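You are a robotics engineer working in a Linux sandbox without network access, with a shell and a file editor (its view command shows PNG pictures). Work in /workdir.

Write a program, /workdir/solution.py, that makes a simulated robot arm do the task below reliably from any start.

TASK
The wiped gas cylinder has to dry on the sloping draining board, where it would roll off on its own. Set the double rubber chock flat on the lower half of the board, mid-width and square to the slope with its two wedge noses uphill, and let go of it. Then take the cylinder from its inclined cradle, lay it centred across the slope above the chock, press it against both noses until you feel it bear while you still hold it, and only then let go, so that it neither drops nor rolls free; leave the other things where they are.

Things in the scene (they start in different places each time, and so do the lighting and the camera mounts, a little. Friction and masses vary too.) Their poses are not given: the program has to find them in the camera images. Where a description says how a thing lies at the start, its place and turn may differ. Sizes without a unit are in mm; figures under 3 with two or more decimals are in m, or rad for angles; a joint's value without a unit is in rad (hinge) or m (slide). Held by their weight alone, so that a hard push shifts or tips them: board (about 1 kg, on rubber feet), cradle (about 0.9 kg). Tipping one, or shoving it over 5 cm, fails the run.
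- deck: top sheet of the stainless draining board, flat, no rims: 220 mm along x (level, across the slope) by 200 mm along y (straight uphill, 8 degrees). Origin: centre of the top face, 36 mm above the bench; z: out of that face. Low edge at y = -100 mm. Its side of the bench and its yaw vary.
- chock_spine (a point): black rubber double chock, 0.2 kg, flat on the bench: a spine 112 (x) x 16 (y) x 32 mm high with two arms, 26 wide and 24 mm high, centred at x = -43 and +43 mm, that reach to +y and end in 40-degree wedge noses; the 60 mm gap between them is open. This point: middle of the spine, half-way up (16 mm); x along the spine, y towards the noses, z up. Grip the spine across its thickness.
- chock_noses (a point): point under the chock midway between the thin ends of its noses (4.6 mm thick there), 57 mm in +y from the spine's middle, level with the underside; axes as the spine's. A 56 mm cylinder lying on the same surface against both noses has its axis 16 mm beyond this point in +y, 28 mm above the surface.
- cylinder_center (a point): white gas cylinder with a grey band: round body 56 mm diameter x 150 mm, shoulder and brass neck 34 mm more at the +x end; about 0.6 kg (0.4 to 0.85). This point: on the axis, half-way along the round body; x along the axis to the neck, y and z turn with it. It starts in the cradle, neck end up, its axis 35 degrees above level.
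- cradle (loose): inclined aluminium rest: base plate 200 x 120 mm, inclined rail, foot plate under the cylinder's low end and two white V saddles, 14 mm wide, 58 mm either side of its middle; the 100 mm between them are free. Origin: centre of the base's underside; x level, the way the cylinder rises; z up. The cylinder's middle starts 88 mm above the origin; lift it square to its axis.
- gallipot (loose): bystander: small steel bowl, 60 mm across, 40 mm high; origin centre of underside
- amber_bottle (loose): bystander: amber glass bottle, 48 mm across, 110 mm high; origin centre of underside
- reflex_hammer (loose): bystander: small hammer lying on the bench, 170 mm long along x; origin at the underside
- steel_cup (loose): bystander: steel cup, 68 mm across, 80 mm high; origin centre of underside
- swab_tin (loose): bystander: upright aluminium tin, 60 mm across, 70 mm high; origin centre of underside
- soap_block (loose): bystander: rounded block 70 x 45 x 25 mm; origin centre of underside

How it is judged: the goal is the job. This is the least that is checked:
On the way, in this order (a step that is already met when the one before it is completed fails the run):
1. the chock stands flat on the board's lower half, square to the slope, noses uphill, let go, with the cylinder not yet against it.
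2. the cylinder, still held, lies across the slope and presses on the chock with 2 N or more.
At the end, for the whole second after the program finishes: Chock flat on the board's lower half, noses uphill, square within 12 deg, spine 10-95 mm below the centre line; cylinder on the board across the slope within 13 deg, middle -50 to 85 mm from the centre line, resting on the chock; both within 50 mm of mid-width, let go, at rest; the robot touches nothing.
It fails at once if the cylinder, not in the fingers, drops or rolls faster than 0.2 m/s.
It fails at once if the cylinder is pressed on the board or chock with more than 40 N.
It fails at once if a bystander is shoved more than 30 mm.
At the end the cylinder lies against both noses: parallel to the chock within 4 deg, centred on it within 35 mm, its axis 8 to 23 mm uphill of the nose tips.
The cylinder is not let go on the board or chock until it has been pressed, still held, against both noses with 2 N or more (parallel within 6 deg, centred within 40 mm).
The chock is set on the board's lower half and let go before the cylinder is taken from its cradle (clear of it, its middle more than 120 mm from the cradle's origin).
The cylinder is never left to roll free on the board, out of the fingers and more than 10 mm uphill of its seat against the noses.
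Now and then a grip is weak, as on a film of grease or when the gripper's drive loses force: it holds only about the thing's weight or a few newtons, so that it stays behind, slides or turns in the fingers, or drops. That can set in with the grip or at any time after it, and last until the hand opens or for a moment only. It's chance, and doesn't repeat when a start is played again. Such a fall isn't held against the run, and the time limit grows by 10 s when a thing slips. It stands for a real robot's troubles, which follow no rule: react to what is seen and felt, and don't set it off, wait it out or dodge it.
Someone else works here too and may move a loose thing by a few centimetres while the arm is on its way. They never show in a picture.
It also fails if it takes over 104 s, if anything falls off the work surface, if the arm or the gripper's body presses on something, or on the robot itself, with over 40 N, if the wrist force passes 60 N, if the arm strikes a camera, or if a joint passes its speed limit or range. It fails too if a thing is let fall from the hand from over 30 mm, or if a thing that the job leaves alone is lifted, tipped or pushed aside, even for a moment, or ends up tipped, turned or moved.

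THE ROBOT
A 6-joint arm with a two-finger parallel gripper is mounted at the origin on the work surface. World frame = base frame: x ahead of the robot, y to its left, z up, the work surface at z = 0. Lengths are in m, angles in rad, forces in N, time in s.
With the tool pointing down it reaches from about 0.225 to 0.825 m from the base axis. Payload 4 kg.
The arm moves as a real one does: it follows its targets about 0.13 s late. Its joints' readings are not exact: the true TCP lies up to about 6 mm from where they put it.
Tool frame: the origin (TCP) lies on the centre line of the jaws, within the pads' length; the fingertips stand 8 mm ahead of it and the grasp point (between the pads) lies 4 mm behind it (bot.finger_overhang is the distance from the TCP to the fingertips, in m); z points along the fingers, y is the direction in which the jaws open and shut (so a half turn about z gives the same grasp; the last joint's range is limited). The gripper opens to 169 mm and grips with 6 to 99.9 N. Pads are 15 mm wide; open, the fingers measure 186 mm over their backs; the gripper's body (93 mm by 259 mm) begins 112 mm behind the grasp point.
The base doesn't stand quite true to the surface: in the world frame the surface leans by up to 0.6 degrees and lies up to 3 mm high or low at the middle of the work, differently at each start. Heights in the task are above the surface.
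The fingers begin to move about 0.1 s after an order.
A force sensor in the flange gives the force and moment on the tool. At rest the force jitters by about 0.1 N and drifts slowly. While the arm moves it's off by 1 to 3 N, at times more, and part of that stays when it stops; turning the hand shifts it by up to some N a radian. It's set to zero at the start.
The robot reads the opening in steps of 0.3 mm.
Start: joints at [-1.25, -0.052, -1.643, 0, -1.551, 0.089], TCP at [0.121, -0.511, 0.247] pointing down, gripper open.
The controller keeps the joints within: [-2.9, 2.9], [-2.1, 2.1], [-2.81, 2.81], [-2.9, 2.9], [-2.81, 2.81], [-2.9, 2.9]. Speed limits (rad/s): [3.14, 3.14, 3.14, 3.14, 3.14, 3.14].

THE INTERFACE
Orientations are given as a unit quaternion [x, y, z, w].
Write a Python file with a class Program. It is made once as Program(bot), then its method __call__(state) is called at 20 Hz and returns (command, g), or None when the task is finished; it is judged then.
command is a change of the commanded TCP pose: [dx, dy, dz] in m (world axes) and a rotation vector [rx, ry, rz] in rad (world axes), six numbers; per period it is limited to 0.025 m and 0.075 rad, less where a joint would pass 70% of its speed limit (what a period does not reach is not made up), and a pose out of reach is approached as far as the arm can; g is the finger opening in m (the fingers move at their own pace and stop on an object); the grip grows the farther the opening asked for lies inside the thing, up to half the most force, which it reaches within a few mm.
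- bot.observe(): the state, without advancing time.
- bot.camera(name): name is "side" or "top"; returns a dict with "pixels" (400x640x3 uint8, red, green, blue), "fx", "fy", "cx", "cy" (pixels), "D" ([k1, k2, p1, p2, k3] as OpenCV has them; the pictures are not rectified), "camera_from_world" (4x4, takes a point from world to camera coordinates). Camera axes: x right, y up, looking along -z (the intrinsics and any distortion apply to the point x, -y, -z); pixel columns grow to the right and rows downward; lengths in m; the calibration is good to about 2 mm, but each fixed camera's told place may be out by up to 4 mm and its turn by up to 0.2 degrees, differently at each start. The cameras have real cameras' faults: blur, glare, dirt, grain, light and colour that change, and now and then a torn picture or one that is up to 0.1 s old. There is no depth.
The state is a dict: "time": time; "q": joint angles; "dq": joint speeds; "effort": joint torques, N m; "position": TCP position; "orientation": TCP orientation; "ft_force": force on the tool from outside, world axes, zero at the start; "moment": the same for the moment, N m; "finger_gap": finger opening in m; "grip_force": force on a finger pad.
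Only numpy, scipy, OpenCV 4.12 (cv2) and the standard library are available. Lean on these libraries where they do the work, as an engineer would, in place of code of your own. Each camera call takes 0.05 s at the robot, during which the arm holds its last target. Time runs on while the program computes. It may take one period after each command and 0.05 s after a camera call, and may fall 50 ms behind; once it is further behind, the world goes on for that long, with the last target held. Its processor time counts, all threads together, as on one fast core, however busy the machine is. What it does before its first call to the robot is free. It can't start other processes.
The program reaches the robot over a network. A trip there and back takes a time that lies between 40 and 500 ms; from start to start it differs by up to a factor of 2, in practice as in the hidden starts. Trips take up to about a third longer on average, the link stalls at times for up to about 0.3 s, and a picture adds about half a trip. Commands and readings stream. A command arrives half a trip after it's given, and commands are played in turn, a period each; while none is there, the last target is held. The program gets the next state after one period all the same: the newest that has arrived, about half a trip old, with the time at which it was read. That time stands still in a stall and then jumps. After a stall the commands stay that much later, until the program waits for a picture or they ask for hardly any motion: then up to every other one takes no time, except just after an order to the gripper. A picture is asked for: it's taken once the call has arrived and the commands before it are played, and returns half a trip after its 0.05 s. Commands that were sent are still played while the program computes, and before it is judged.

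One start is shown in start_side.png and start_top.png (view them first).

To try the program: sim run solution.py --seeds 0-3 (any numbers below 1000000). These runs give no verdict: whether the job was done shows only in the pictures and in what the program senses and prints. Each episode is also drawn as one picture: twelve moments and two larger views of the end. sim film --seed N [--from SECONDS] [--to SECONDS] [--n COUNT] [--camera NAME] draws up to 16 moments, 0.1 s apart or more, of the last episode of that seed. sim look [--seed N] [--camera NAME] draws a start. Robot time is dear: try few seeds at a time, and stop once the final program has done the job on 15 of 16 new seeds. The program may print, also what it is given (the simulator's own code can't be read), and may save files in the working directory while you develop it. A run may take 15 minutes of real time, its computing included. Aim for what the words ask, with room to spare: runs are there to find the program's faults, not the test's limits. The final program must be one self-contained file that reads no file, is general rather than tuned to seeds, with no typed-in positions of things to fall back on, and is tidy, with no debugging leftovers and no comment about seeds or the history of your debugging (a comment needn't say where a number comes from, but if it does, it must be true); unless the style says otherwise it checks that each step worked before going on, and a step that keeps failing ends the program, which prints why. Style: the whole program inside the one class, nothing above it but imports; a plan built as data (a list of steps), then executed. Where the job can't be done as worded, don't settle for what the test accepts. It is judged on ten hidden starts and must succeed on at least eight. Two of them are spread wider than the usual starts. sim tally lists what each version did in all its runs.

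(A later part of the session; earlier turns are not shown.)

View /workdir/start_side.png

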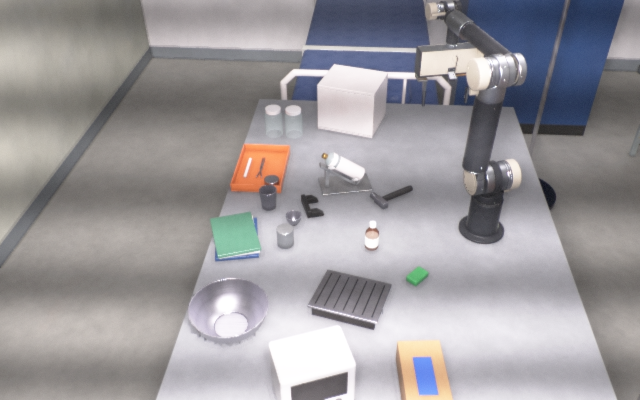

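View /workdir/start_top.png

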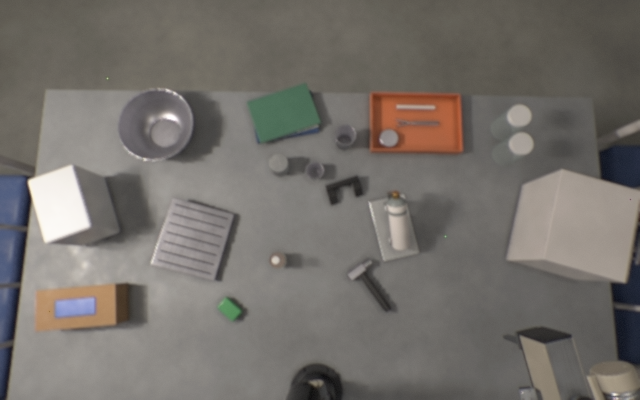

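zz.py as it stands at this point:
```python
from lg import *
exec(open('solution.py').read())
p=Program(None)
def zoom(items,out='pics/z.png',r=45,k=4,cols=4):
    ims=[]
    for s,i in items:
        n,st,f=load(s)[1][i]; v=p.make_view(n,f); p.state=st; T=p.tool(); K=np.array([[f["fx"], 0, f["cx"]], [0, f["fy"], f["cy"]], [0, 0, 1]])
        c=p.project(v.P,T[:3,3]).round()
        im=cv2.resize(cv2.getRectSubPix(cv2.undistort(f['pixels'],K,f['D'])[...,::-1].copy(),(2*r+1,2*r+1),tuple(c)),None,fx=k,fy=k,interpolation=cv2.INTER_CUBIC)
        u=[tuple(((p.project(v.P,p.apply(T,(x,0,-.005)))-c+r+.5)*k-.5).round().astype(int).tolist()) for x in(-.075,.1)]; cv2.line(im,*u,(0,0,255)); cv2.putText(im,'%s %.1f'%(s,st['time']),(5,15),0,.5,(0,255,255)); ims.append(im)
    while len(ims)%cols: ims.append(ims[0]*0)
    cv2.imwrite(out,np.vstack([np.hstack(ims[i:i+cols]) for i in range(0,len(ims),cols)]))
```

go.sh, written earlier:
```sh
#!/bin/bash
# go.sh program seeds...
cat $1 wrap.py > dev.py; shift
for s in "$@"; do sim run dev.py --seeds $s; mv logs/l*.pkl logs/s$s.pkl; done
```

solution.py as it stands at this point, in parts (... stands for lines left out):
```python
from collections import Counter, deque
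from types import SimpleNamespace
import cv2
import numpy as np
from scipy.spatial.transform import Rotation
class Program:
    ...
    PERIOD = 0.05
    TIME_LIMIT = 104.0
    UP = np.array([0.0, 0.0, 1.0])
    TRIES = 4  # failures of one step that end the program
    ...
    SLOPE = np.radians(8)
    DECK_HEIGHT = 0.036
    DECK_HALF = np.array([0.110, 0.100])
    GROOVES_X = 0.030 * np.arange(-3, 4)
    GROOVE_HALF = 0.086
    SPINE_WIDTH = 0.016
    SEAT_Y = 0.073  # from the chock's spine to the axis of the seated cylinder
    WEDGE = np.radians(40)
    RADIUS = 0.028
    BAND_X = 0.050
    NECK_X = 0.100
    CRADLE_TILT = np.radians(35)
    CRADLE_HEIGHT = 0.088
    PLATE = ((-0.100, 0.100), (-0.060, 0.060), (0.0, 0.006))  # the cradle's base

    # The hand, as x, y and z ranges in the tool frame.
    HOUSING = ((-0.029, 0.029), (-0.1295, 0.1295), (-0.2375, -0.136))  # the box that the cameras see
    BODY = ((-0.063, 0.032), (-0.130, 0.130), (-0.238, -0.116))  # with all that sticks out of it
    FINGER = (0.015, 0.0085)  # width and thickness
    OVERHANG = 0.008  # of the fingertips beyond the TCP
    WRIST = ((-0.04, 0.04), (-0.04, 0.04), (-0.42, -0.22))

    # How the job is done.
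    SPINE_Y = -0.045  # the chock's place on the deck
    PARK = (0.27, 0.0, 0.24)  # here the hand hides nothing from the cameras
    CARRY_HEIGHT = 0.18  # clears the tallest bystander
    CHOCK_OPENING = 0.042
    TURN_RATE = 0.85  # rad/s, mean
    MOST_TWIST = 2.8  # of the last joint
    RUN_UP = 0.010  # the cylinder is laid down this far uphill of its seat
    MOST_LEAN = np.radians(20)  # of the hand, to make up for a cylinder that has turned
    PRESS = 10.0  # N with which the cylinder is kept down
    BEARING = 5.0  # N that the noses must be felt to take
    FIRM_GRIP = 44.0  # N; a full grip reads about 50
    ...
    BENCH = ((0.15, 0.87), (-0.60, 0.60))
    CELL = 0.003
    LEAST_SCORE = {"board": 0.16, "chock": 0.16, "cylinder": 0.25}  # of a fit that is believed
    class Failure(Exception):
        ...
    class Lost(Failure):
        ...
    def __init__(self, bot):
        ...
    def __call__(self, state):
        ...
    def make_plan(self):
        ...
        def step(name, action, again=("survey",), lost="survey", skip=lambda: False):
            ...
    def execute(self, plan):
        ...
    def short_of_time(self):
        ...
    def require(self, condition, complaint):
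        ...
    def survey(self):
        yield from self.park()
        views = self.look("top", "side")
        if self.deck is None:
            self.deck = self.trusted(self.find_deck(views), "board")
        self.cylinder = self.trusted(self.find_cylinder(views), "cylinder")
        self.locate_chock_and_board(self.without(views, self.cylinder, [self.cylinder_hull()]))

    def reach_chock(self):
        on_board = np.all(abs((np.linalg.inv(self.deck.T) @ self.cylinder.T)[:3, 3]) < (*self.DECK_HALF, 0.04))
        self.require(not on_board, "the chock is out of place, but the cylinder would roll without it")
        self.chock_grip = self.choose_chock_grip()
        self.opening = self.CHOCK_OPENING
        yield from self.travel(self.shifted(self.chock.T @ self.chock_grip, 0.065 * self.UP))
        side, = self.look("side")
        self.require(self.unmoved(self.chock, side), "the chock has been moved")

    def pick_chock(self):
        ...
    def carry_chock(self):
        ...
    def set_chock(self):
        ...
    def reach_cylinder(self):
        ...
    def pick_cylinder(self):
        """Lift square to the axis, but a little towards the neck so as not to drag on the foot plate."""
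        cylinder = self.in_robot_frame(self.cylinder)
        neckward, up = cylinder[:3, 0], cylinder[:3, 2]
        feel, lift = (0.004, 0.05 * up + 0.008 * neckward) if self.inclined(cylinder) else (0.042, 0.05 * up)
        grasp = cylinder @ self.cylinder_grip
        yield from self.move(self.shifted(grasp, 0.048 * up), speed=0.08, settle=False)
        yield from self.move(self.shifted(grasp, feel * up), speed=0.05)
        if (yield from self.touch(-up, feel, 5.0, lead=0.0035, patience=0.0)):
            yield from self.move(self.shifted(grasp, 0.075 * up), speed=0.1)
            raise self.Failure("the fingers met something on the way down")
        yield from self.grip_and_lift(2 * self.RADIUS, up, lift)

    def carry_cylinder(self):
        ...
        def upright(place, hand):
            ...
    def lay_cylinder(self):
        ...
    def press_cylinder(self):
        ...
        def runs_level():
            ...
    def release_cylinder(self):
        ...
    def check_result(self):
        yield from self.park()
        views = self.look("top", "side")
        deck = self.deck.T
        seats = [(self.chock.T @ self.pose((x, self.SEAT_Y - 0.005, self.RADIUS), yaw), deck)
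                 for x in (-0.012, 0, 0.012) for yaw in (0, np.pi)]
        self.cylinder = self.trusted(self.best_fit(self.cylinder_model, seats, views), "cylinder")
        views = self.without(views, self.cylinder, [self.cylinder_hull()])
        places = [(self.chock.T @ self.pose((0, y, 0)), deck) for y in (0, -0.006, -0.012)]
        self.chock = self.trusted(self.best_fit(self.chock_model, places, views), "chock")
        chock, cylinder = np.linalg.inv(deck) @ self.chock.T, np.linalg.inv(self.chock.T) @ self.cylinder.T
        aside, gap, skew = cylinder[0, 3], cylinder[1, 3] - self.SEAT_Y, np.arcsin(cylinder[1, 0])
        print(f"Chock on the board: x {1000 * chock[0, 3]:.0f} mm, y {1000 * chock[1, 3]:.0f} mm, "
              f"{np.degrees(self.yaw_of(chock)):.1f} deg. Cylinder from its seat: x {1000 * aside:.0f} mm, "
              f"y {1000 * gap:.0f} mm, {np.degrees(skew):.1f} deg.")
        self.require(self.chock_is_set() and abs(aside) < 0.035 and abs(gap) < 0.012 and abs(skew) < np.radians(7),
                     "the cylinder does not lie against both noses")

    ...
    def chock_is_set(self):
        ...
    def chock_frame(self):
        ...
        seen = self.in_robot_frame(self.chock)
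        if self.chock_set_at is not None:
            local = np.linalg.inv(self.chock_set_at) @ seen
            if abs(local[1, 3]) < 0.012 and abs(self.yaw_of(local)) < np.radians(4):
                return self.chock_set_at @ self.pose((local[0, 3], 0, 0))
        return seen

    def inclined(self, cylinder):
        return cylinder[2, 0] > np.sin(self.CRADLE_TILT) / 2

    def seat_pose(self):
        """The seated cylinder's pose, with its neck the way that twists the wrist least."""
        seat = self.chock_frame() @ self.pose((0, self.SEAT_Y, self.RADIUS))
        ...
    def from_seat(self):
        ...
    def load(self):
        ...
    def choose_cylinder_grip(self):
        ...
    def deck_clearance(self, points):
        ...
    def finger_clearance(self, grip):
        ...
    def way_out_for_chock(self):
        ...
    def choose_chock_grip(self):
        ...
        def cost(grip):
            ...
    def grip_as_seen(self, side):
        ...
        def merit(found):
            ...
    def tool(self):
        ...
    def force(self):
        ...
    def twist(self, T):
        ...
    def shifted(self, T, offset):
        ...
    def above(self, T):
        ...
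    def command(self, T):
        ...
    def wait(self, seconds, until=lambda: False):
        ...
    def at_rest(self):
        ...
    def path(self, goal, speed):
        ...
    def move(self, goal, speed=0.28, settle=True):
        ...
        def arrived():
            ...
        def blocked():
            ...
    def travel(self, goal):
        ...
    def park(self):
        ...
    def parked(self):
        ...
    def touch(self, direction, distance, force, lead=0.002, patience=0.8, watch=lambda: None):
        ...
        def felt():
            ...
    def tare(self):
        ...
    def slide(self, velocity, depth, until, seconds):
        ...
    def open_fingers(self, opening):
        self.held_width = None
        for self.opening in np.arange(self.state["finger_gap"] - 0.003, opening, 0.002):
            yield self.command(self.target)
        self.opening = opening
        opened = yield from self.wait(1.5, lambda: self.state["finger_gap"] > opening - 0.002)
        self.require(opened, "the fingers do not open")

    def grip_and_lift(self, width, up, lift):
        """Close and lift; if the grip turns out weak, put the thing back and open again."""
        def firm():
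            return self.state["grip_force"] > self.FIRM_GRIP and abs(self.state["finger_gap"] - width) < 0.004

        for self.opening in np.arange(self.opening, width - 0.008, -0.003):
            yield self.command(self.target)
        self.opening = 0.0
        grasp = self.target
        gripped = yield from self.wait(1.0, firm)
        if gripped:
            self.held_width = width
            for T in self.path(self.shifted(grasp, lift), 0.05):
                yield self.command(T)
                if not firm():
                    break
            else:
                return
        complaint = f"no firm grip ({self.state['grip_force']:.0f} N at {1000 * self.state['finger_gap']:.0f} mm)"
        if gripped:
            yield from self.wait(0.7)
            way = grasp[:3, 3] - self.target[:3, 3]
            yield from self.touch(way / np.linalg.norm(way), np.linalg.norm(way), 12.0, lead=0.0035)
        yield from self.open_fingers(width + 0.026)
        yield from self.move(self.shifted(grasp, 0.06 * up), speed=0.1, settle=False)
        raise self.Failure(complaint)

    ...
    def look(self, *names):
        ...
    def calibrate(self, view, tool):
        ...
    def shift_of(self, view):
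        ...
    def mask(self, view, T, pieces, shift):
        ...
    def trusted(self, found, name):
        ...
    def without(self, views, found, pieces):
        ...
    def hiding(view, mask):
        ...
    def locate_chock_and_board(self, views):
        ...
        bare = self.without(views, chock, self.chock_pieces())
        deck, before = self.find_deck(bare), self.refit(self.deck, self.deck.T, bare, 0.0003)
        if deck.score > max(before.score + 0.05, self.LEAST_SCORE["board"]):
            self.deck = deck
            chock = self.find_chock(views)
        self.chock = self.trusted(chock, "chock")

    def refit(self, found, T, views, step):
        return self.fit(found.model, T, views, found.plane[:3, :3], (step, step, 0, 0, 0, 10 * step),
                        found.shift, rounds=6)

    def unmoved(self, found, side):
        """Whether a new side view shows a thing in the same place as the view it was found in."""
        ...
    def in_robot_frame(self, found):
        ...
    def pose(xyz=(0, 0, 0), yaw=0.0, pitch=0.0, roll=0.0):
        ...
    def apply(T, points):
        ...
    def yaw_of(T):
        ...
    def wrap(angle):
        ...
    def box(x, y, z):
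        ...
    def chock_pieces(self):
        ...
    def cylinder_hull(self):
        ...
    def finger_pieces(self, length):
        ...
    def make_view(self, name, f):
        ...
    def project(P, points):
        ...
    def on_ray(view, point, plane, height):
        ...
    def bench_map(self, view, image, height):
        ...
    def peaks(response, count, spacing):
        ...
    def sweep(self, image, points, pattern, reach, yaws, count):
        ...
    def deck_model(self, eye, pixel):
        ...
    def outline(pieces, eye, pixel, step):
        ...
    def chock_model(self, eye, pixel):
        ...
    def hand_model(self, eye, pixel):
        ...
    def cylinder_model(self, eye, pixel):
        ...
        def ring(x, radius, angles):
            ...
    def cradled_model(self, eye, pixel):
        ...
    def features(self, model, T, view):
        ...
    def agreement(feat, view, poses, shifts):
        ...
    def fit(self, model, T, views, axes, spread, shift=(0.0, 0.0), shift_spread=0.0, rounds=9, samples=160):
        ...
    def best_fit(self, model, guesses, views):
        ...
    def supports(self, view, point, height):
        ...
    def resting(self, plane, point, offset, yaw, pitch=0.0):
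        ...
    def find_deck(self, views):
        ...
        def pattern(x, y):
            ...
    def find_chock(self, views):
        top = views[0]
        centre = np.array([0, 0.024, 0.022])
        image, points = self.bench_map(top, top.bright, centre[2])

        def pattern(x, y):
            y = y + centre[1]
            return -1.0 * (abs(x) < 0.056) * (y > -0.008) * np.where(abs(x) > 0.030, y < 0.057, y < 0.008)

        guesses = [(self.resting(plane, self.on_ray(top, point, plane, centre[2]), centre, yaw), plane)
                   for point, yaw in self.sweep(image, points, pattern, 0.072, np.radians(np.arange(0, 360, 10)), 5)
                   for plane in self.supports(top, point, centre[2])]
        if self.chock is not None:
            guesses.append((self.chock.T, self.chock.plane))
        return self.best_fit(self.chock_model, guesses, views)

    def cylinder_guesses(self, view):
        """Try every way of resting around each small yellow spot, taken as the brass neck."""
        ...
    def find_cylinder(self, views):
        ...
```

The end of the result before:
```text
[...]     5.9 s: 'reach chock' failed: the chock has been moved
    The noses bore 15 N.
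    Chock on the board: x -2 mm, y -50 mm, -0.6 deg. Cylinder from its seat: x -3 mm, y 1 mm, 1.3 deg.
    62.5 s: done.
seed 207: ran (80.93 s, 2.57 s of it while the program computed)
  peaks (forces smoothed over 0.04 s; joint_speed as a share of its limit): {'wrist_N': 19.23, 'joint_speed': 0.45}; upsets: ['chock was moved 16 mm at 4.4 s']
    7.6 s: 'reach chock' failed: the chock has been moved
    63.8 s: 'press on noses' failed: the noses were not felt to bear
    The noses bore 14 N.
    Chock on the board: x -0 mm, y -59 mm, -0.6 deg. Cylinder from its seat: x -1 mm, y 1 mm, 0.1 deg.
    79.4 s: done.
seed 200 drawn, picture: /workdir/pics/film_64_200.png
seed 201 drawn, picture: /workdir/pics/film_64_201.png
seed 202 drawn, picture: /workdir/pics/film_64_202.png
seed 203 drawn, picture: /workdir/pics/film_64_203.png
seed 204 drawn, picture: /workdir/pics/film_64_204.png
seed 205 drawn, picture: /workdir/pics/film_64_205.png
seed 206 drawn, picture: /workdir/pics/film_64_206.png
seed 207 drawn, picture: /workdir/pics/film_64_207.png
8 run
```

```bash
cd /workdir; sim run solution.py --seeds 208-215 | grep -v 'printed'
```

View /workdir/pics/film_64_202.png

```text
seed 208: ran (58.57 s, 1.93 s of it while the program computed)
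  peaks (forces smoothed over 0.04 s; joint_speed as a share of its limit): {'wrist_N': 16.14, 'joint_speed': 0.48}
    The noses bore 16 N.
    Chock on the board: x 1 mm, y -59 mm, 1.4 deg. Cylinder from its seat: x -4 mm, y 5 mm, -1.1 deg.
    57.0 s: done.
seed 209: ran (61.53 s, 1.87 s of it while the program computed)
  peaks (forces smoothed over 0.04 s; joint_speed as a share of its limit): {'wrist_N': 17.59, 'joint_speed': 0.47}
    The noses bore 15 N.
    Chock on the board: x -7 mm, y -46 mm, 1.6 deg. Cylinder from its seat: x 1 mm, y -2 mm, -0.4 deg.
    60.0 s: done.
seed 210: ran (77.26 s, 2.51 s of it while the program computed)
  peaks (forces smoothed over 0.04 s; joint_speed as a share of its limit): {'wrist_N': 16.81, 'joint_speed': 0.39}; upsets: ['chock was moved 23 mm at 3.7 s']
    5.7 s: 'reach chock' failed: the chock has been moved
    43.6 s: 'pick up cylinder' failed: no firm grip (23 N at 56 mm)
    The noses bore 17 N.
    Chock on the board: x -5 mm, y -53 mm, 0.0 deg. Cylinder from its seat: x 0 mm, y -1 mm, 0.1 deg.
    75.7 s: done.
seed 211: ran (74.56 s, 4.39 s of it while the program computed)
  peaks (forces smoothed over 0.04 s; joint_speed as a share of its limit): {'wrist_N': 15.69, 'joint_speed': 0.36}; upsets: ['chock was moved 22 mm at 4.0 s']
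    6.0 s: 'reach chock' failed: the chock has been moved
    The noses bore 15 N.
    69.2 s: 'check result' failed: the chock cannot be made out in the pictures
    70.0 s: 'reach chock' failed: the chock is out of place, but the cylinder would roll without it
    71.2 s: 'reach chock' failed: the chock is out of place, but the cylinder would roll without it
    72.5 s: 'reach chock' failed: the chock is out of place, but the cylinder would roll without it
    Giving up: 'reach chock' keeps failing.
seed 212: ran (65.45 s, 1.68 s of it while the program computed)
  peaks (forces smoothed over 0.04 s; joint_speed as a share of its limit): {'wrist_N': 14.52, 'joint_speed': 0.41}
    The noses bore 16 N.
    Chock on the board: x 1 mm, y -46 mm, 0.3 deg. Cylinder from its seat: x -1 mm, y -1 mm, -0.6 deg.
    63.9 s: done.
seed 213: ran (65.04 s, 1.79 s of it while the program computed)
  peaks (forces smoothed over 0.04 s; joint_speed as a share of its limit): {'wrist_N': 18.26, 'joint_speed': 0.65}
    The noses bore 18 N.
    Chock on the board: x -3 mm, y -53 mm, -0.9 deg. Cylinder from its seat: x -4 mm, y -1 mm, 1.1 deg.
    63.5 s: done.
seed 214: ran (65.06 s, 2.38 s of it while the program computed)
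  peaks (forces smoothed over 0.04 s; joint_speed as a share of its limit): {'wrist_N': 17.91, 'joint_speed': 0.33}; upsets: ['chock was moved 24 mm at 3.4 s']
    5.5 s: 'reach chock' failed: the chock has been moved
    The noses bore 12 N.
    Chock on the board: x -4 mm, y -62 mm, 0.6 deg. Cylinder from its seat: x 2 mm, y 6 mm, 0.1 deg.
    63.5 s: done.
seed 215: ran (71.16 s, 2.66 s of it while the program computed)
  peaks (forces smoothed over 0.04 s; joint_speed as a share of its limit): {'wrist_N': 20.66, 'joint_speed': 0.45}; upsets: ['chock was moved 25 mm at 4.1 s']
    6.4 s: 'reach chock' failed: the chock has been moved
    The noses bore 12 N.
    Chock on the board: x -4 mm, y -55 mm, 1.0 deg. Cylinder from its seat: x 4 mm, y 3 mm, -0.5 deg.
    69.6 s: done.
seed 208 drawn, picture: /workdir/pics/film_72_208.png
seed 209 drawn, picture: /workdir/pics/film_72_209.png
seed 210 drawn, picture: /workdir/pics/film_72_210.png
seed 211 drawn, picture: /workdir/pics/film_72_211.png
seed 212 drawn, picture: /workdir/pics/film_72_212.png
seed 213 drawn, picture: /workdir/pics/film_72_213.png
seed 214 drawn, picture: /workdir/pics/film_72_214.png
seed 215 drawn, picture: /workdir/pics/film_72_215.png
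8 run
```

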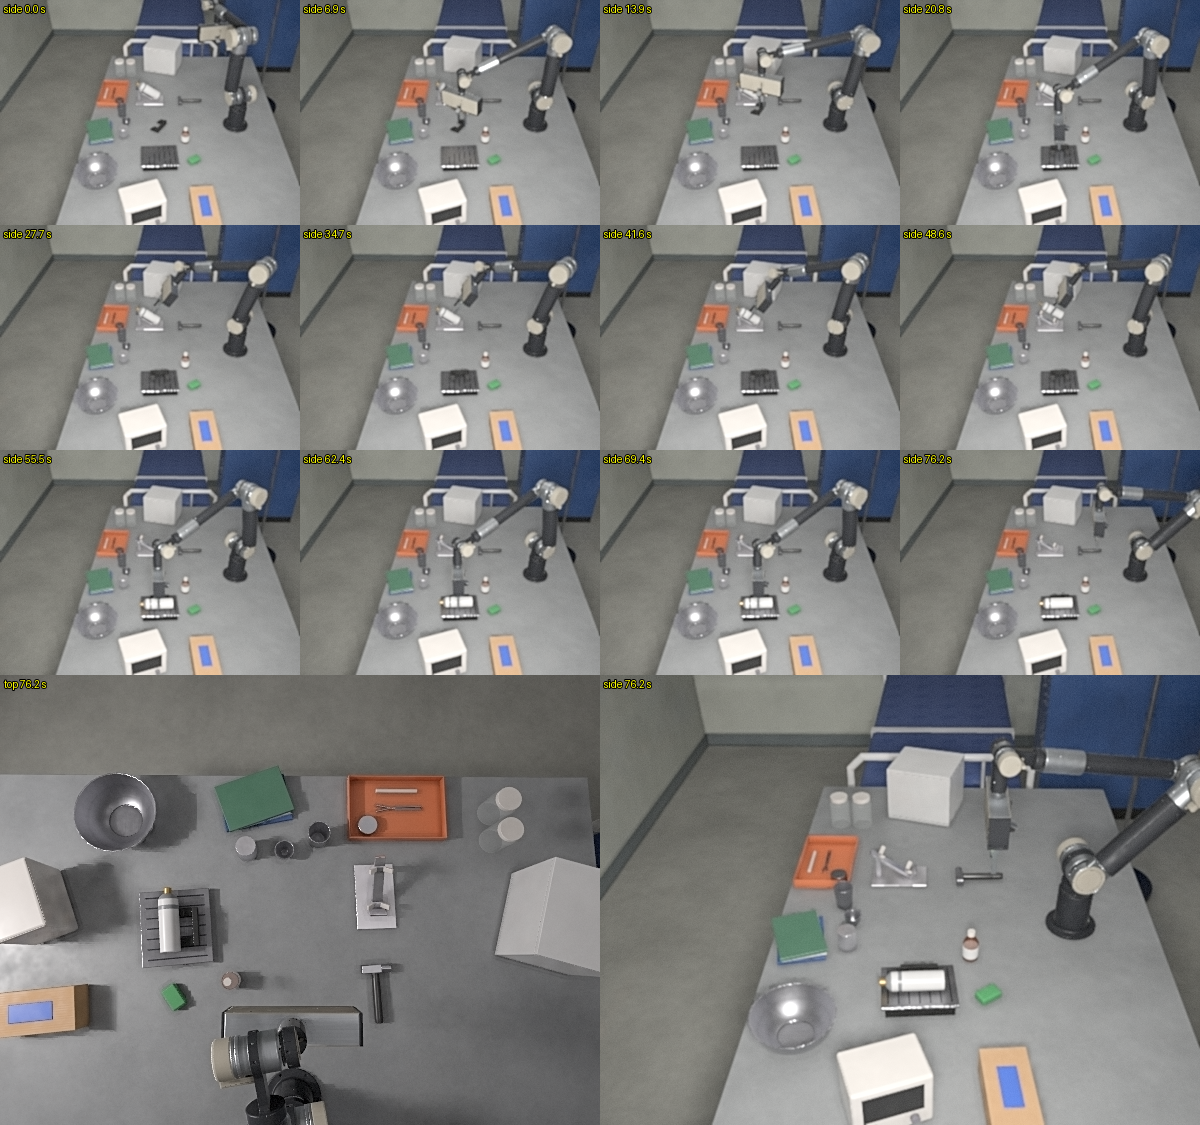

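View /workdir/pics/film_72_211.png

```bash
cd /workdir; cp solution.py v2.py; sim tally solution.py
```

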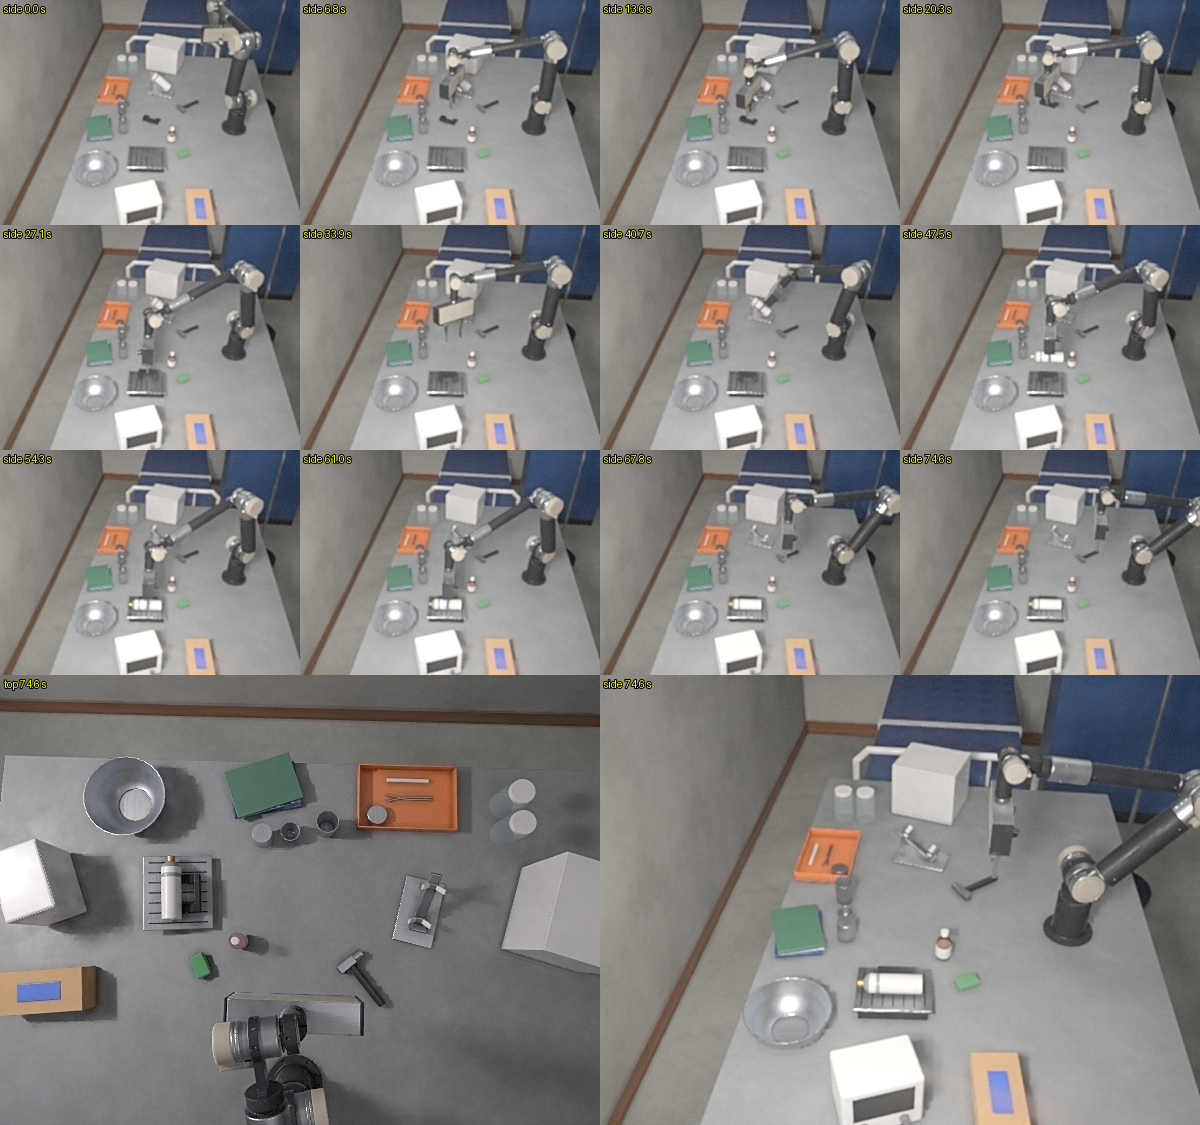

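```text
versions 1-2: 20 runs
version 3, dev.py: 2 runs, on seeds 0-1; peak wrist force 14 N, highest fall 12 mm, largest shift of a thing to be left alone 4 mm
version 4, dev.py: 3 runs, on seeds 0,2-3; peak wrist force 0 N, highest fall 0 mm, largest shift of a thing to be left alone 0 mm
version 5, dev.py: 2 runs, on seeds 0,2; peak wrist force 16 N, highest fall 0 mm, largest shift of a thing to be left alone 9 mm
version 6, dev.py: 2 runs, on seeds 0,16; peak wrist force 15 N, highest fall 0 mm, largest shift of a thing to be left alone 4 mm
version 7, dev.py: 3 runs, on seeds 9,16,18; peak wrist force 60 N, highest fall 0 mm, largest shift of a thing to be left alone 2 mm
version 8, dev.py: 3 runs, on seeds 4,9,18; peak wrist force 17 N, highest fall 0 mm, largest shift of a thing to be left alone 2 mm
version 9, probe.py: 3 runs, on seeds 4-5,7; peak wrist force 12 N, highest fall 0 mm, largest shift of a thing to be left alone 0 mm
version 10, dev.py: 4 runs, on seeds 4-5,7,10; peak wrist force 22 N, highest fall 0 mm, largest shift of a thing to be left alone 6 mm
version 11, dev.py: 4 runs, on seeds 7,11,13,15; peak wrist force 21 N, highest fall 0 mm, largest shift of a thing to be left alone 2 mm
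version 12, dev.py: 8 runs, on seeds 100-107; peak wrist force 21 N, highest fall 0 mm, largest shift of a thing to be left alone 7 mm
version 13, dev.py: 2 runs, on seeds 104,106; peak wrist force 17 N, highest fall 0 mm, largest shift of a thing to be left alone 2 mm
version 14, solution.py as it stands: 16 runs, on seeds 200-215; peak wrist force 21 N, highest fall 0 mm, largest shift of a thing to be left alone 12 mm
```

```bash
cd /workdir; cat > sh.py <<'E'
from zz import *
np.set_printoptions(suppress=True,linewidth=200)
def plate(eye,px): return [(*p.outline([p.box(*p.PLATE)],eye,px,2),1.,.2,0,1)]
ims=[]
for s in range(100,108):
    st,pics=load(s); p.__init__(None); p.state=pics[1][1]
    V0=[p.make_view(n,f) for n,_,f in pics[:2]]; V1=[p.make_view(n,f) for n,_,f in pics[-2:]]
    p.deck=D=p.find_deck(V0); Y=p.find_cylinder(V0); T=p.pose((*Y.T[:2,3],0),p.yaw_of(Y.T))
    a=p.fit(plate,T,V0,np.eye(3),(.001,.001,0,0,0,.01),Y.shift)
    b=max((p.fit(plate,a.T,V1,np.eye(3),(.004,.004,0,0,0,.03),Y.shift) for _ in range(5)),key=lambda f:f.score)
    d=np.linalg.inv(a.T)@b.T; db=np.linalg.inv(D.T)@p.refit(D,D.T,V1[:1],.0005).T
    i=next(i for i,x in enumerate(st) if x[0]['grip_force']>40 and x[0]['finger_gap']>.05); R=st[i][1][:3,:3]; w0=st[i-22][0]
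    print(s,'cradle y %.2f shift'%T[1,3],(d[:2,3]*1e3).round(1),'%.1f deg'%np.degrees(p.yaw_of(d)),'board',(db[:2,3]*1e3).round(1))
    rows=[st[k][0] for k in range(i-9,i+16)]
    print('   gap',np.array([x['finger_gap']*1e3 for x in rows]).round().astype(int))
    print('   Mx/L',np.array([((x['moment']-w0['moment'])@R)[0]/-.23 for x in rows]).round(1))
    print('   Fy',np.array([((x['ft_force']-w0['ft_force'])@R)[1] for x in rows]).round(1))
    im=[cv2.getRectSubPix(v.bright,(420,240),(310,220)) for v in(V0[0],V1[0])]; e=im[1]-im[0]; e-=cv2.GaussianBlur(e,(0,0),15); ims.append(np.clip(128+300*e,0,255).astype('u1'))
ims.append(ims[0]*0); cv2.imwrite('pics/z.png',np.vstack([np.hstack(ims[i:i+3]) for i in(0,3,6)]))
E
OMP_NUM_THREADS=1 python3 sh.py
```

View /workdir/pics/z.png

```text
100 cradle y -0.19 shift [-2.   1.1] -0.2 deg board [0.4 0.1]
   gap [81 78 75 72 69 67 63 60 58 55 55 55 55 55 55 55 55 55 55 55 55 55 55 55 55]
   Mx/L [-0.1 -0.1 -0.1 -0.1 -0.1 -0.1 -0.1 -0.1 -0.1 -0.6 -1.5 -1.5 -1.6 -1.5 -1.5 -1.5 -1.6 -1.5  0.1  1.4  1.4  1.8  1.4 -1.1 -0.1]
   Fy [-0.6 -0.4 -0.5 -0.3 -0.4 -0.4 -0.4 -0.4 -0.4 -0.6 -1.4 -1.4 -1.3 -1.3 -1.1 -1.3 -1.3 -1.2  0.1  1.5  1.2  1.8  1.8 -1.  -0.1]
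101 cradle y 0.17 shift [-2.8 -3. ] 0.7 deg board [-0.1  0.3]
   gap [82 81 76 73 70 67 64 61 60 55 55 55 55 55 55 55 55 55 55 55 55 55 55 55 55]
   Mx/L [ 0.  -0.   0.   0.  -0.   0.  -0.  -3.3 -2.5  0.7  0.1 -0.  -0.  -0.1 -0.  -0.  -0.  -0.1 -1.2 -3.4 -3.1 -1.5 -0.9 -0.1  0.1]
   Fy [ 0.  -0.1  0.1 -0.  -0.2 -0.1 -0.1 -3.4 -2.1  1.2  0.6  0.2  0.5  0.3  0.6  0.3  0.4  0.3 -0.6 -2.8 -1.9 -0.4 -0.6  0.1  1.3]
102 cradle y -0.24 shift [-1.6  0.5] -0.3 deg board [-0.2 -0.1]
   gap [82 79 76 73 70 67 64 61 58 55 55 55 55 55 55 55 55 55 55 55 55 55 55 55 55]
   Mx/L [-0.  -0.  -0.  -0.   0.  -0.   0.  -0.   1.3  1.6  1.5  1.5  1.2  1.4  1.4  1.4  1.4  1.4  1.4  2.1  1.4 -0.  -0.1  0.1  0.1]
   Fy [-0.4 -0.5 -0.4 -0.4 -0.4 -0.4 -0.3 -0.3  1.2  1.1  0.3  0.2  0.5  0.3  0.5  0.7  0.7  0.5  0.6  1.5  0.7 -0.  -0.3  0.2 -0.2]
103 cradle y 0.30 shift [-0.4  0. ] 0.1 deg board [ 0.3 -0.3]
   gap [79 76 73 70 67 64 61 59 56 55 55 55 55 55 55 55 55 55 55 55 55 55 55 55 55]
   Mx/L [-0.   0.  -0.   0.  -0.  -0.  -0.  -0.  -3.3  0.   0.1  0.1  0.1  0.1  0.   0.   0.  -1.1 -1.3 -0.2  0.1 -0.1 -0.1 -0.2 -0.1]
   Fy [-0.4 -0.4 -0.4 -0.2 -0.3 -0.3 -0.3 -0.3 -2.5 -0.6 -0.5 -0.4 -0.4 -0.5 -0.6 -0.7 -0.5 -1.8 -2.1 -0.2 -0.3 -0.2  0.6 -0.9 -0.9]
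104 cradle y -0.30 shift [3.2 0.1] 0.2 deg board [-0.   0.2]
   gap [81 78 75 72 69 66 63 60 58 55 55 55 55 55 55 55 55 55 55 55 55 55 55 55 55]
   Mx/L [-0.   0.  -0.  -0.  -0.  -0.  -0.  -0.   1.8  2.2  1.   1.7  1.7  1.5  1.5  1.5  1.8  2.   1.   0.1 -0.2 -0.  -0.  -0.8  0. ]
   Fy [ 0.3  0.5  0.4  0.3  0.1  0.6  0.4  0.3  1.7  1.5  1.7  1.2  1.4  1.1  1.   1.3  1.5  2.1  1.  -0.9 -0.3  0.2 -0.4 -0.4  0.1]
105 cradle y -0.28 shift [-2.4  6.3] -0.1 deg board [-0.1  0.1]
   gap [79 76 73 70 68 64 62 59 56 55 55 55 55 55 55 55 55 55 55 55 55 55 55 55 55]
   Mx/L [ 0.2  0.1  0.1  0.1  0.1  2.2  4.9  2.6  3.8  2.   1.9  2.   1.9  1.9  2.   1.9  2.   2.   3.7  3.4  2.4  0.  -0.1  0.2 -0.5]
   Fy [-0.7 -0.7 -0.7 -0.8 -0.9  1.1  4.   1.2  2.8  0.9  0.8  0.9  0.8  0.9  0.9  0.9  1.   0.8  2.4  2.   0.2 -1.3 -1.6 -0.9 -1.4]
106 cradle y 0.24 shift [-1.5 -1.9] -0.3 deg board [0.3 0.5]
   gap [79 75 74 72 70 67 64 61 58 55 55 55 55 55 55 55 55 55 55 55 55 55 55 55 55]
   Mx/L [ 0.  -0.   0.  -0.   0.  -0.   0.  -0.7 -1.2 -1.7 -0.  -0.   0.   0.   0.   0.   0.   0.  -1.  -2.4 -1.9 -0.4 -0.2 -0.   0.7]
   Fy [-0.   0.1  0.  -0.1  0.1 -0.  -0.1 -0.4 -0.6  0.2  0.8  0.7  0.9  0.7  0.8  0.8  0.8  0.6 -0.2 -1.3 -1.7  0.1 -0.9 -0.7  1.4]
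107 cradle y -0.27 shift [-0.7  0.4] 0.5 deg board [0.3 0.1]
   gap [80 76 74 71 67 65 62 58 57 55 55 55 55 55 55 55 55 55 55 55 55 55 55 55 55]
   Mx/L [ 0.1  0.1  0.1  0.1  0.1  0.1  0.1  0.1  1.2  1.5  1.4  1.4  1.4  1.4  1.4  1.4  1.4  1.4  1.5  1.6  1.3  1.3 -0.1 -0.3 -0.1]
   Fy [-0.5 -0.3 -0.1 -0.3 -0.5 -0.4 -0.4 -0.4  0.9  1.1  1.1  1.1  1.1  1.2  1.1  1.1  1.1  1.2  1.1  1.2  1.4  0.4 -0.2 -0.7  0. ]
```

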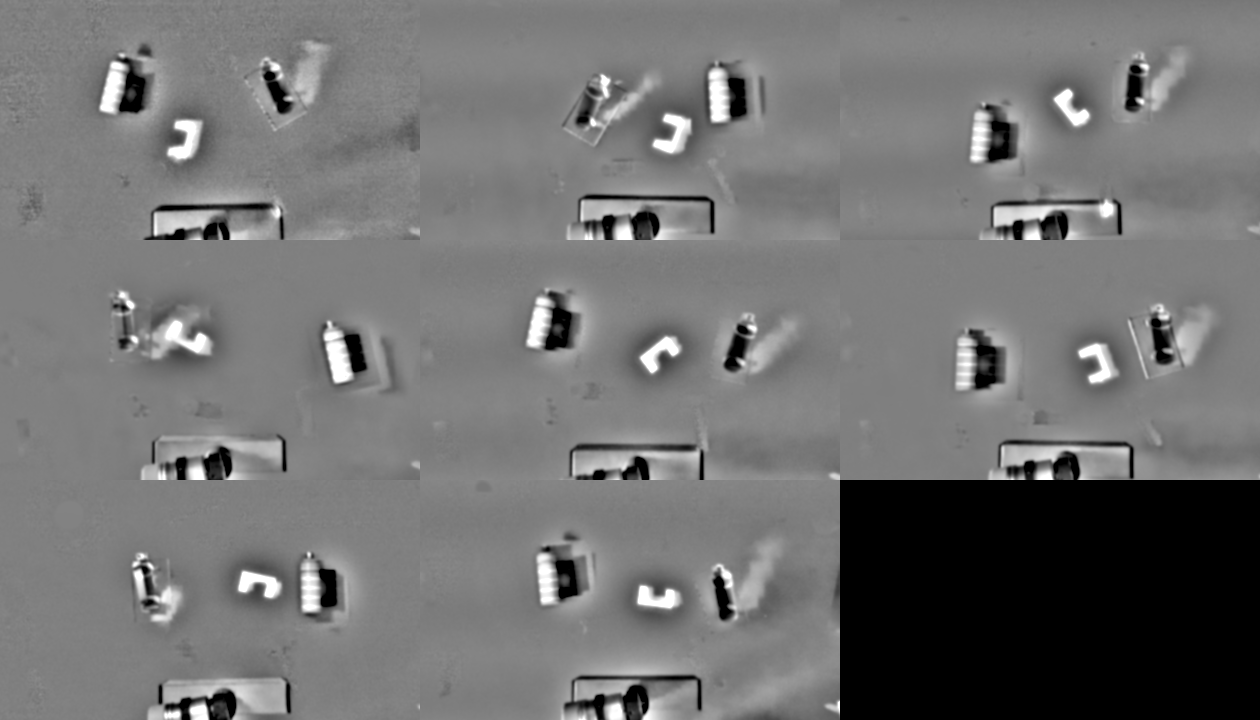

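```bash
cd /workdir; python3 - <<'E'
s=open('solution.py').read()
def sub(a,b,n=1):
    global s
    assert s.count(a)==n,(a,s.count(a))
    s=s.replace(a,b)
sub("    OVERHANG =","    LEVER = 0.23  # from the force sensor to the pads\n    OVERHANG =")
sub('''        yield from self.grip_and_lift(2 * self.RADIUS''','''        yield from self.centre_jaws(2 * self.RADIUS)
        yield from self.grip_and_lift(2 * self.RADIUS''')
sub('''    def grip_and_lift(''','''    def centre_jaws(self, width):
        """Close slowly until one pad touches, then move over so that the grip shoves nothing aside.
        The touch shows more clearly in the moment than in the force."""
        self.opening = width + 0.028
        yield from self.wait(0.5)
        free = self.state["moment"]
        along, across = self.target[:3, 0], self.target[:3, 1]
        for self.opening in np.arange(self.opening, width, -0.0006):
            yield self.command(self.target)
            push = (free - self.state["moment"]) @ along / self.LEVER
            if abs(push) > 0.7:
                offset = np.sign(push) * (self.opening - width) / 2
                yield from self.move(self.shifted(self.target, offset * across), speed=0.04, settle=False)
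                yield from self.wait(0.15)
                return

    def grip_and_lift(''')
sub('''        self.locate_chock_and_board(self.without(views, self.cylinder, [self.cylinder_hull()]))
''','''        views = self.without(views, self.cylinder, [self.cylinder_hull()])
        if self.cylinder_on_board():
            self.locate_chock_behind_cylinder(views)
        else:
            self.locate_chock_and_board(views)
''')
sub('''        on_board = np.all(abs((np.linalg.inv(self.deck.T) @ self.cylinder.T)[:3, 3]) < (*self.DECK_HALF, 0.04))
        self.require(not on_board, "the''','''        self.require(not self.cylinder_on_board(), "the''')
sub('''        views = self.without(views, self.cylinder, [self.cylinder_hull()])
        places = [(self.chock.T @ self.pose((0, y, 0)), deck) for y in (0, -0.006, -0.012)]
        self.chock = self.trusted(self.best_fit(self.chock_model, places, views), "chock")
''','''        self.locate_chock_behind_cylinder(self.without(views, self.cylinder, [self.cylinder_hull()]))
''')
sub('''    def inclined(''','''    def cylinder_on_board(self):
        local = np.linalg.inv(self.deck.T) @ self.cylinder.T
        return self.chock_set_at is not None and np.all(abs(local[:3, 3]) < (*self.DECK_HALF, 0.04))

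    def inclined(''')
sub('''    def refit(''','''    def locate_chock_behind_cylinder(self, views):
        """A cylinder that stays on the slope has the chock just below it, even if little of that shows."""
        uphill = (np.linalg.inv(self.chock.T) @ self.cylinder.T)[1, 3]
        implied = self.chock.T @ self.pose((0, uphill - self.SEAT_Y, 0))
        self.chock = self.best_fit(self.chock_model, [(T, self.deck.T) for T in (implied, self.chock.T)], views)
        if self.chock.score < self.LEAST_SCORE["chock"]:
            print("The chock is too hidden to measure; its place is inferred from the cylinder's.")
            self.chock.T = implied

    def refit(''')
sub('''            guesses.append((self.chock.T, self.chock.plane))
''','''            guesses.append((self.chock.T, self.chock.plane))
        if self.chock_set_at is not None:
            spine = self.on_ray(top, self.chock_set_at[:3, 3], self.deck.T, 0)
            guesses.append((self.resting(self.deck.T, spine, np.zeros(3), self.yaw_of(self.chock_set_at)), self.deck.T))
''')
open('solution.py','w').write(s)
E
awk 'length>120' solution.py; ./go.sh solution.py 105 211 202 | grep -v '1 run\|printed'; sed -i 's/range(100,108)/(105,211,202)/; s/range(i-9,i+16)/range(i-40,i+14,2)/; s/st\[i-22\]/st[i-40]/; /^ims.append/d' sh.py; OMP_NUM_THREADS=1 python3 sh.py; sim tally | tail -1
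```

```text
seed 105: ran (69.53 s, 2.74 s of it while the program computed)
  peaks (forces smoothed over 0.04 s; joint_speed as a share of its limit): {'wrist_N': 16.64, 'joint_speed': 0.47}; upsets: ['chock was moved 29 mm at 3.7 s']
    5.7 s: 'reach chock' failed: the chock has been moved
    The noses bore 14 N.
    Chock on the board: x -1 mm, y -54 mm, 0.0 deg. Cylinder from its seat: x 5 mm, y 3 mm, -0.3 deg.
    68.0 s: done.
seed 105 drawn, picture: /workdir/pics/film_73_105.png
seed 211: ran (84.65 s, 2.75 s of it while the program computed)
  peaks (forces smoothed over 0.04 s; joint_speed as a share of its limit): {'wrist_N': 15.63, 'joint_speed': 0.39}; upsets: ['chock was moved 22 mm at 4.0 s']
    6.0 s: 'reach chock' failed: the chock has been moved
    22.7 s: 'pick up chock' failed: no firm grip (38 N at 16 mm)
    The noses bore 15 N.
    The chock is too hidden to measure; its place is inferred from the cylinder's.
    Chock on the board: x -9 mm, y -58 mm, -0.5 deg. Cylinder from its seat: x 2 mm, y 0 mm, 2.2 deg.
    83.1 s: done.
seed 211 drawn, picture: /workdir/pics/film_74_211.png
seed 202: ran (96.73 s, 3.52 s of it while the program computed)
  peaks (forces smoothed over 0.04 s; joint_speed as a share of its limit): {'wrist_N': 19.49, 'joint_speed': 0.47}
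    26.9 s: 'reach cylinder' failed: the chock does not stand where it should
    43.9 s: 'pick up cylinder' failed: no firm grip (42 N at 55 mm)
    55.0 s: 'pick up cylinder' failed: no firm grip (25 N at 55 mm)
    The noses bore 15 N.
    Chock on the board: x -3 mm, y -58 mm, 1.5 deg. Cylinder from its seat: x 10 mm, y 5 mm, -1.0 deg.
    95.2 s: done.
seed 202 drawn, picture: /workdir/pics/film_75_202.png
105 cradle y -0.28 shift [-2.9  4.6] -0.2 deg board [ 0.3 -0.1]
   gap [77 76 75 73 72 71 70 68 67 66 65 64 62 61 61 61 61 61 61 59 55 55 55 55 55 55 55]
   Mx/L [-0.  -0.   0.   0.   0.  -0.   0.  -0.  -0.  -0.   1.5  1.9  2.3  2.8  3.5  3.1  2.8  2.8  2.8  3.1  2.7  2.8  2.8  2.7  2.7  2.1 -0.2]
   Fy [ 0.   0.  -0.1  0.  -0.1  0.1 -0.1 -0.1 -0.1 -0.1  1.5  1.4  1.8  2.6  2.4  2.2  1.8  2.5  2.7  2.6  2.4  2.3  2.2  2.3  2.   2.4 -1.1]
211 cradle y -0.36 shift [-2.4  1.3] 0.3 deg board [-0.   0.6]
   gap [79 78 77 76 74 73 72 71 69 68 67 66 65 63 62 61 60 59 57 57 55 55 55 55 55 55 55]
   Mx/L [-0.   0.   0.   0.   0.   0.   0.   0.   0.   0.   0.   0.   0.   0.   0.1  0.4  0.5  0.4  0.9  3.4  1.9  1.9  1.9  1.9  2.7  1.3 -0.2]
   Fy [ 0.  -0.   0.   0.1  0.3  0.1 -0.1  0.1  0.   0.1  0.   0.1  0.1  0.2  0.3  0.3  1.2  1.3  1.7  3.3  1.8  1.7  1.8  1.7  2.5  1.4 -0.8]
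202 cradle y -0.25 shift [-0.4  4.5] -0.4 deg board [0.2 1.2]
   gap [79 78 77 76 75 73 72 71 70 69 67 66 65 64 63 62 60 59 58 57 55 55 55 55 55 55 55]
   Mx/L [-0.  -0.  -0.  -0.  -0.  -0.  -0.  -0.  -0.1 -0.  -0.  -0.  -0.  -0.  -0.  -0.1  0.2  0.2  3.1  2.5  1.3  1.1  1.1  1.   2.2  2.2  2.2]
   Fy [ 0.   0.3  0.2  0.1  0.   0.3  0.1  0.3  0.1  0.4  0.2  0.2  0.3  0.4  0.4 -0.2 -0.3 -0.3  3.1  2.6  1.4  1.2  1.4  1.2  2.   2.3  1.5]
The program as it stands hasn't run.
```

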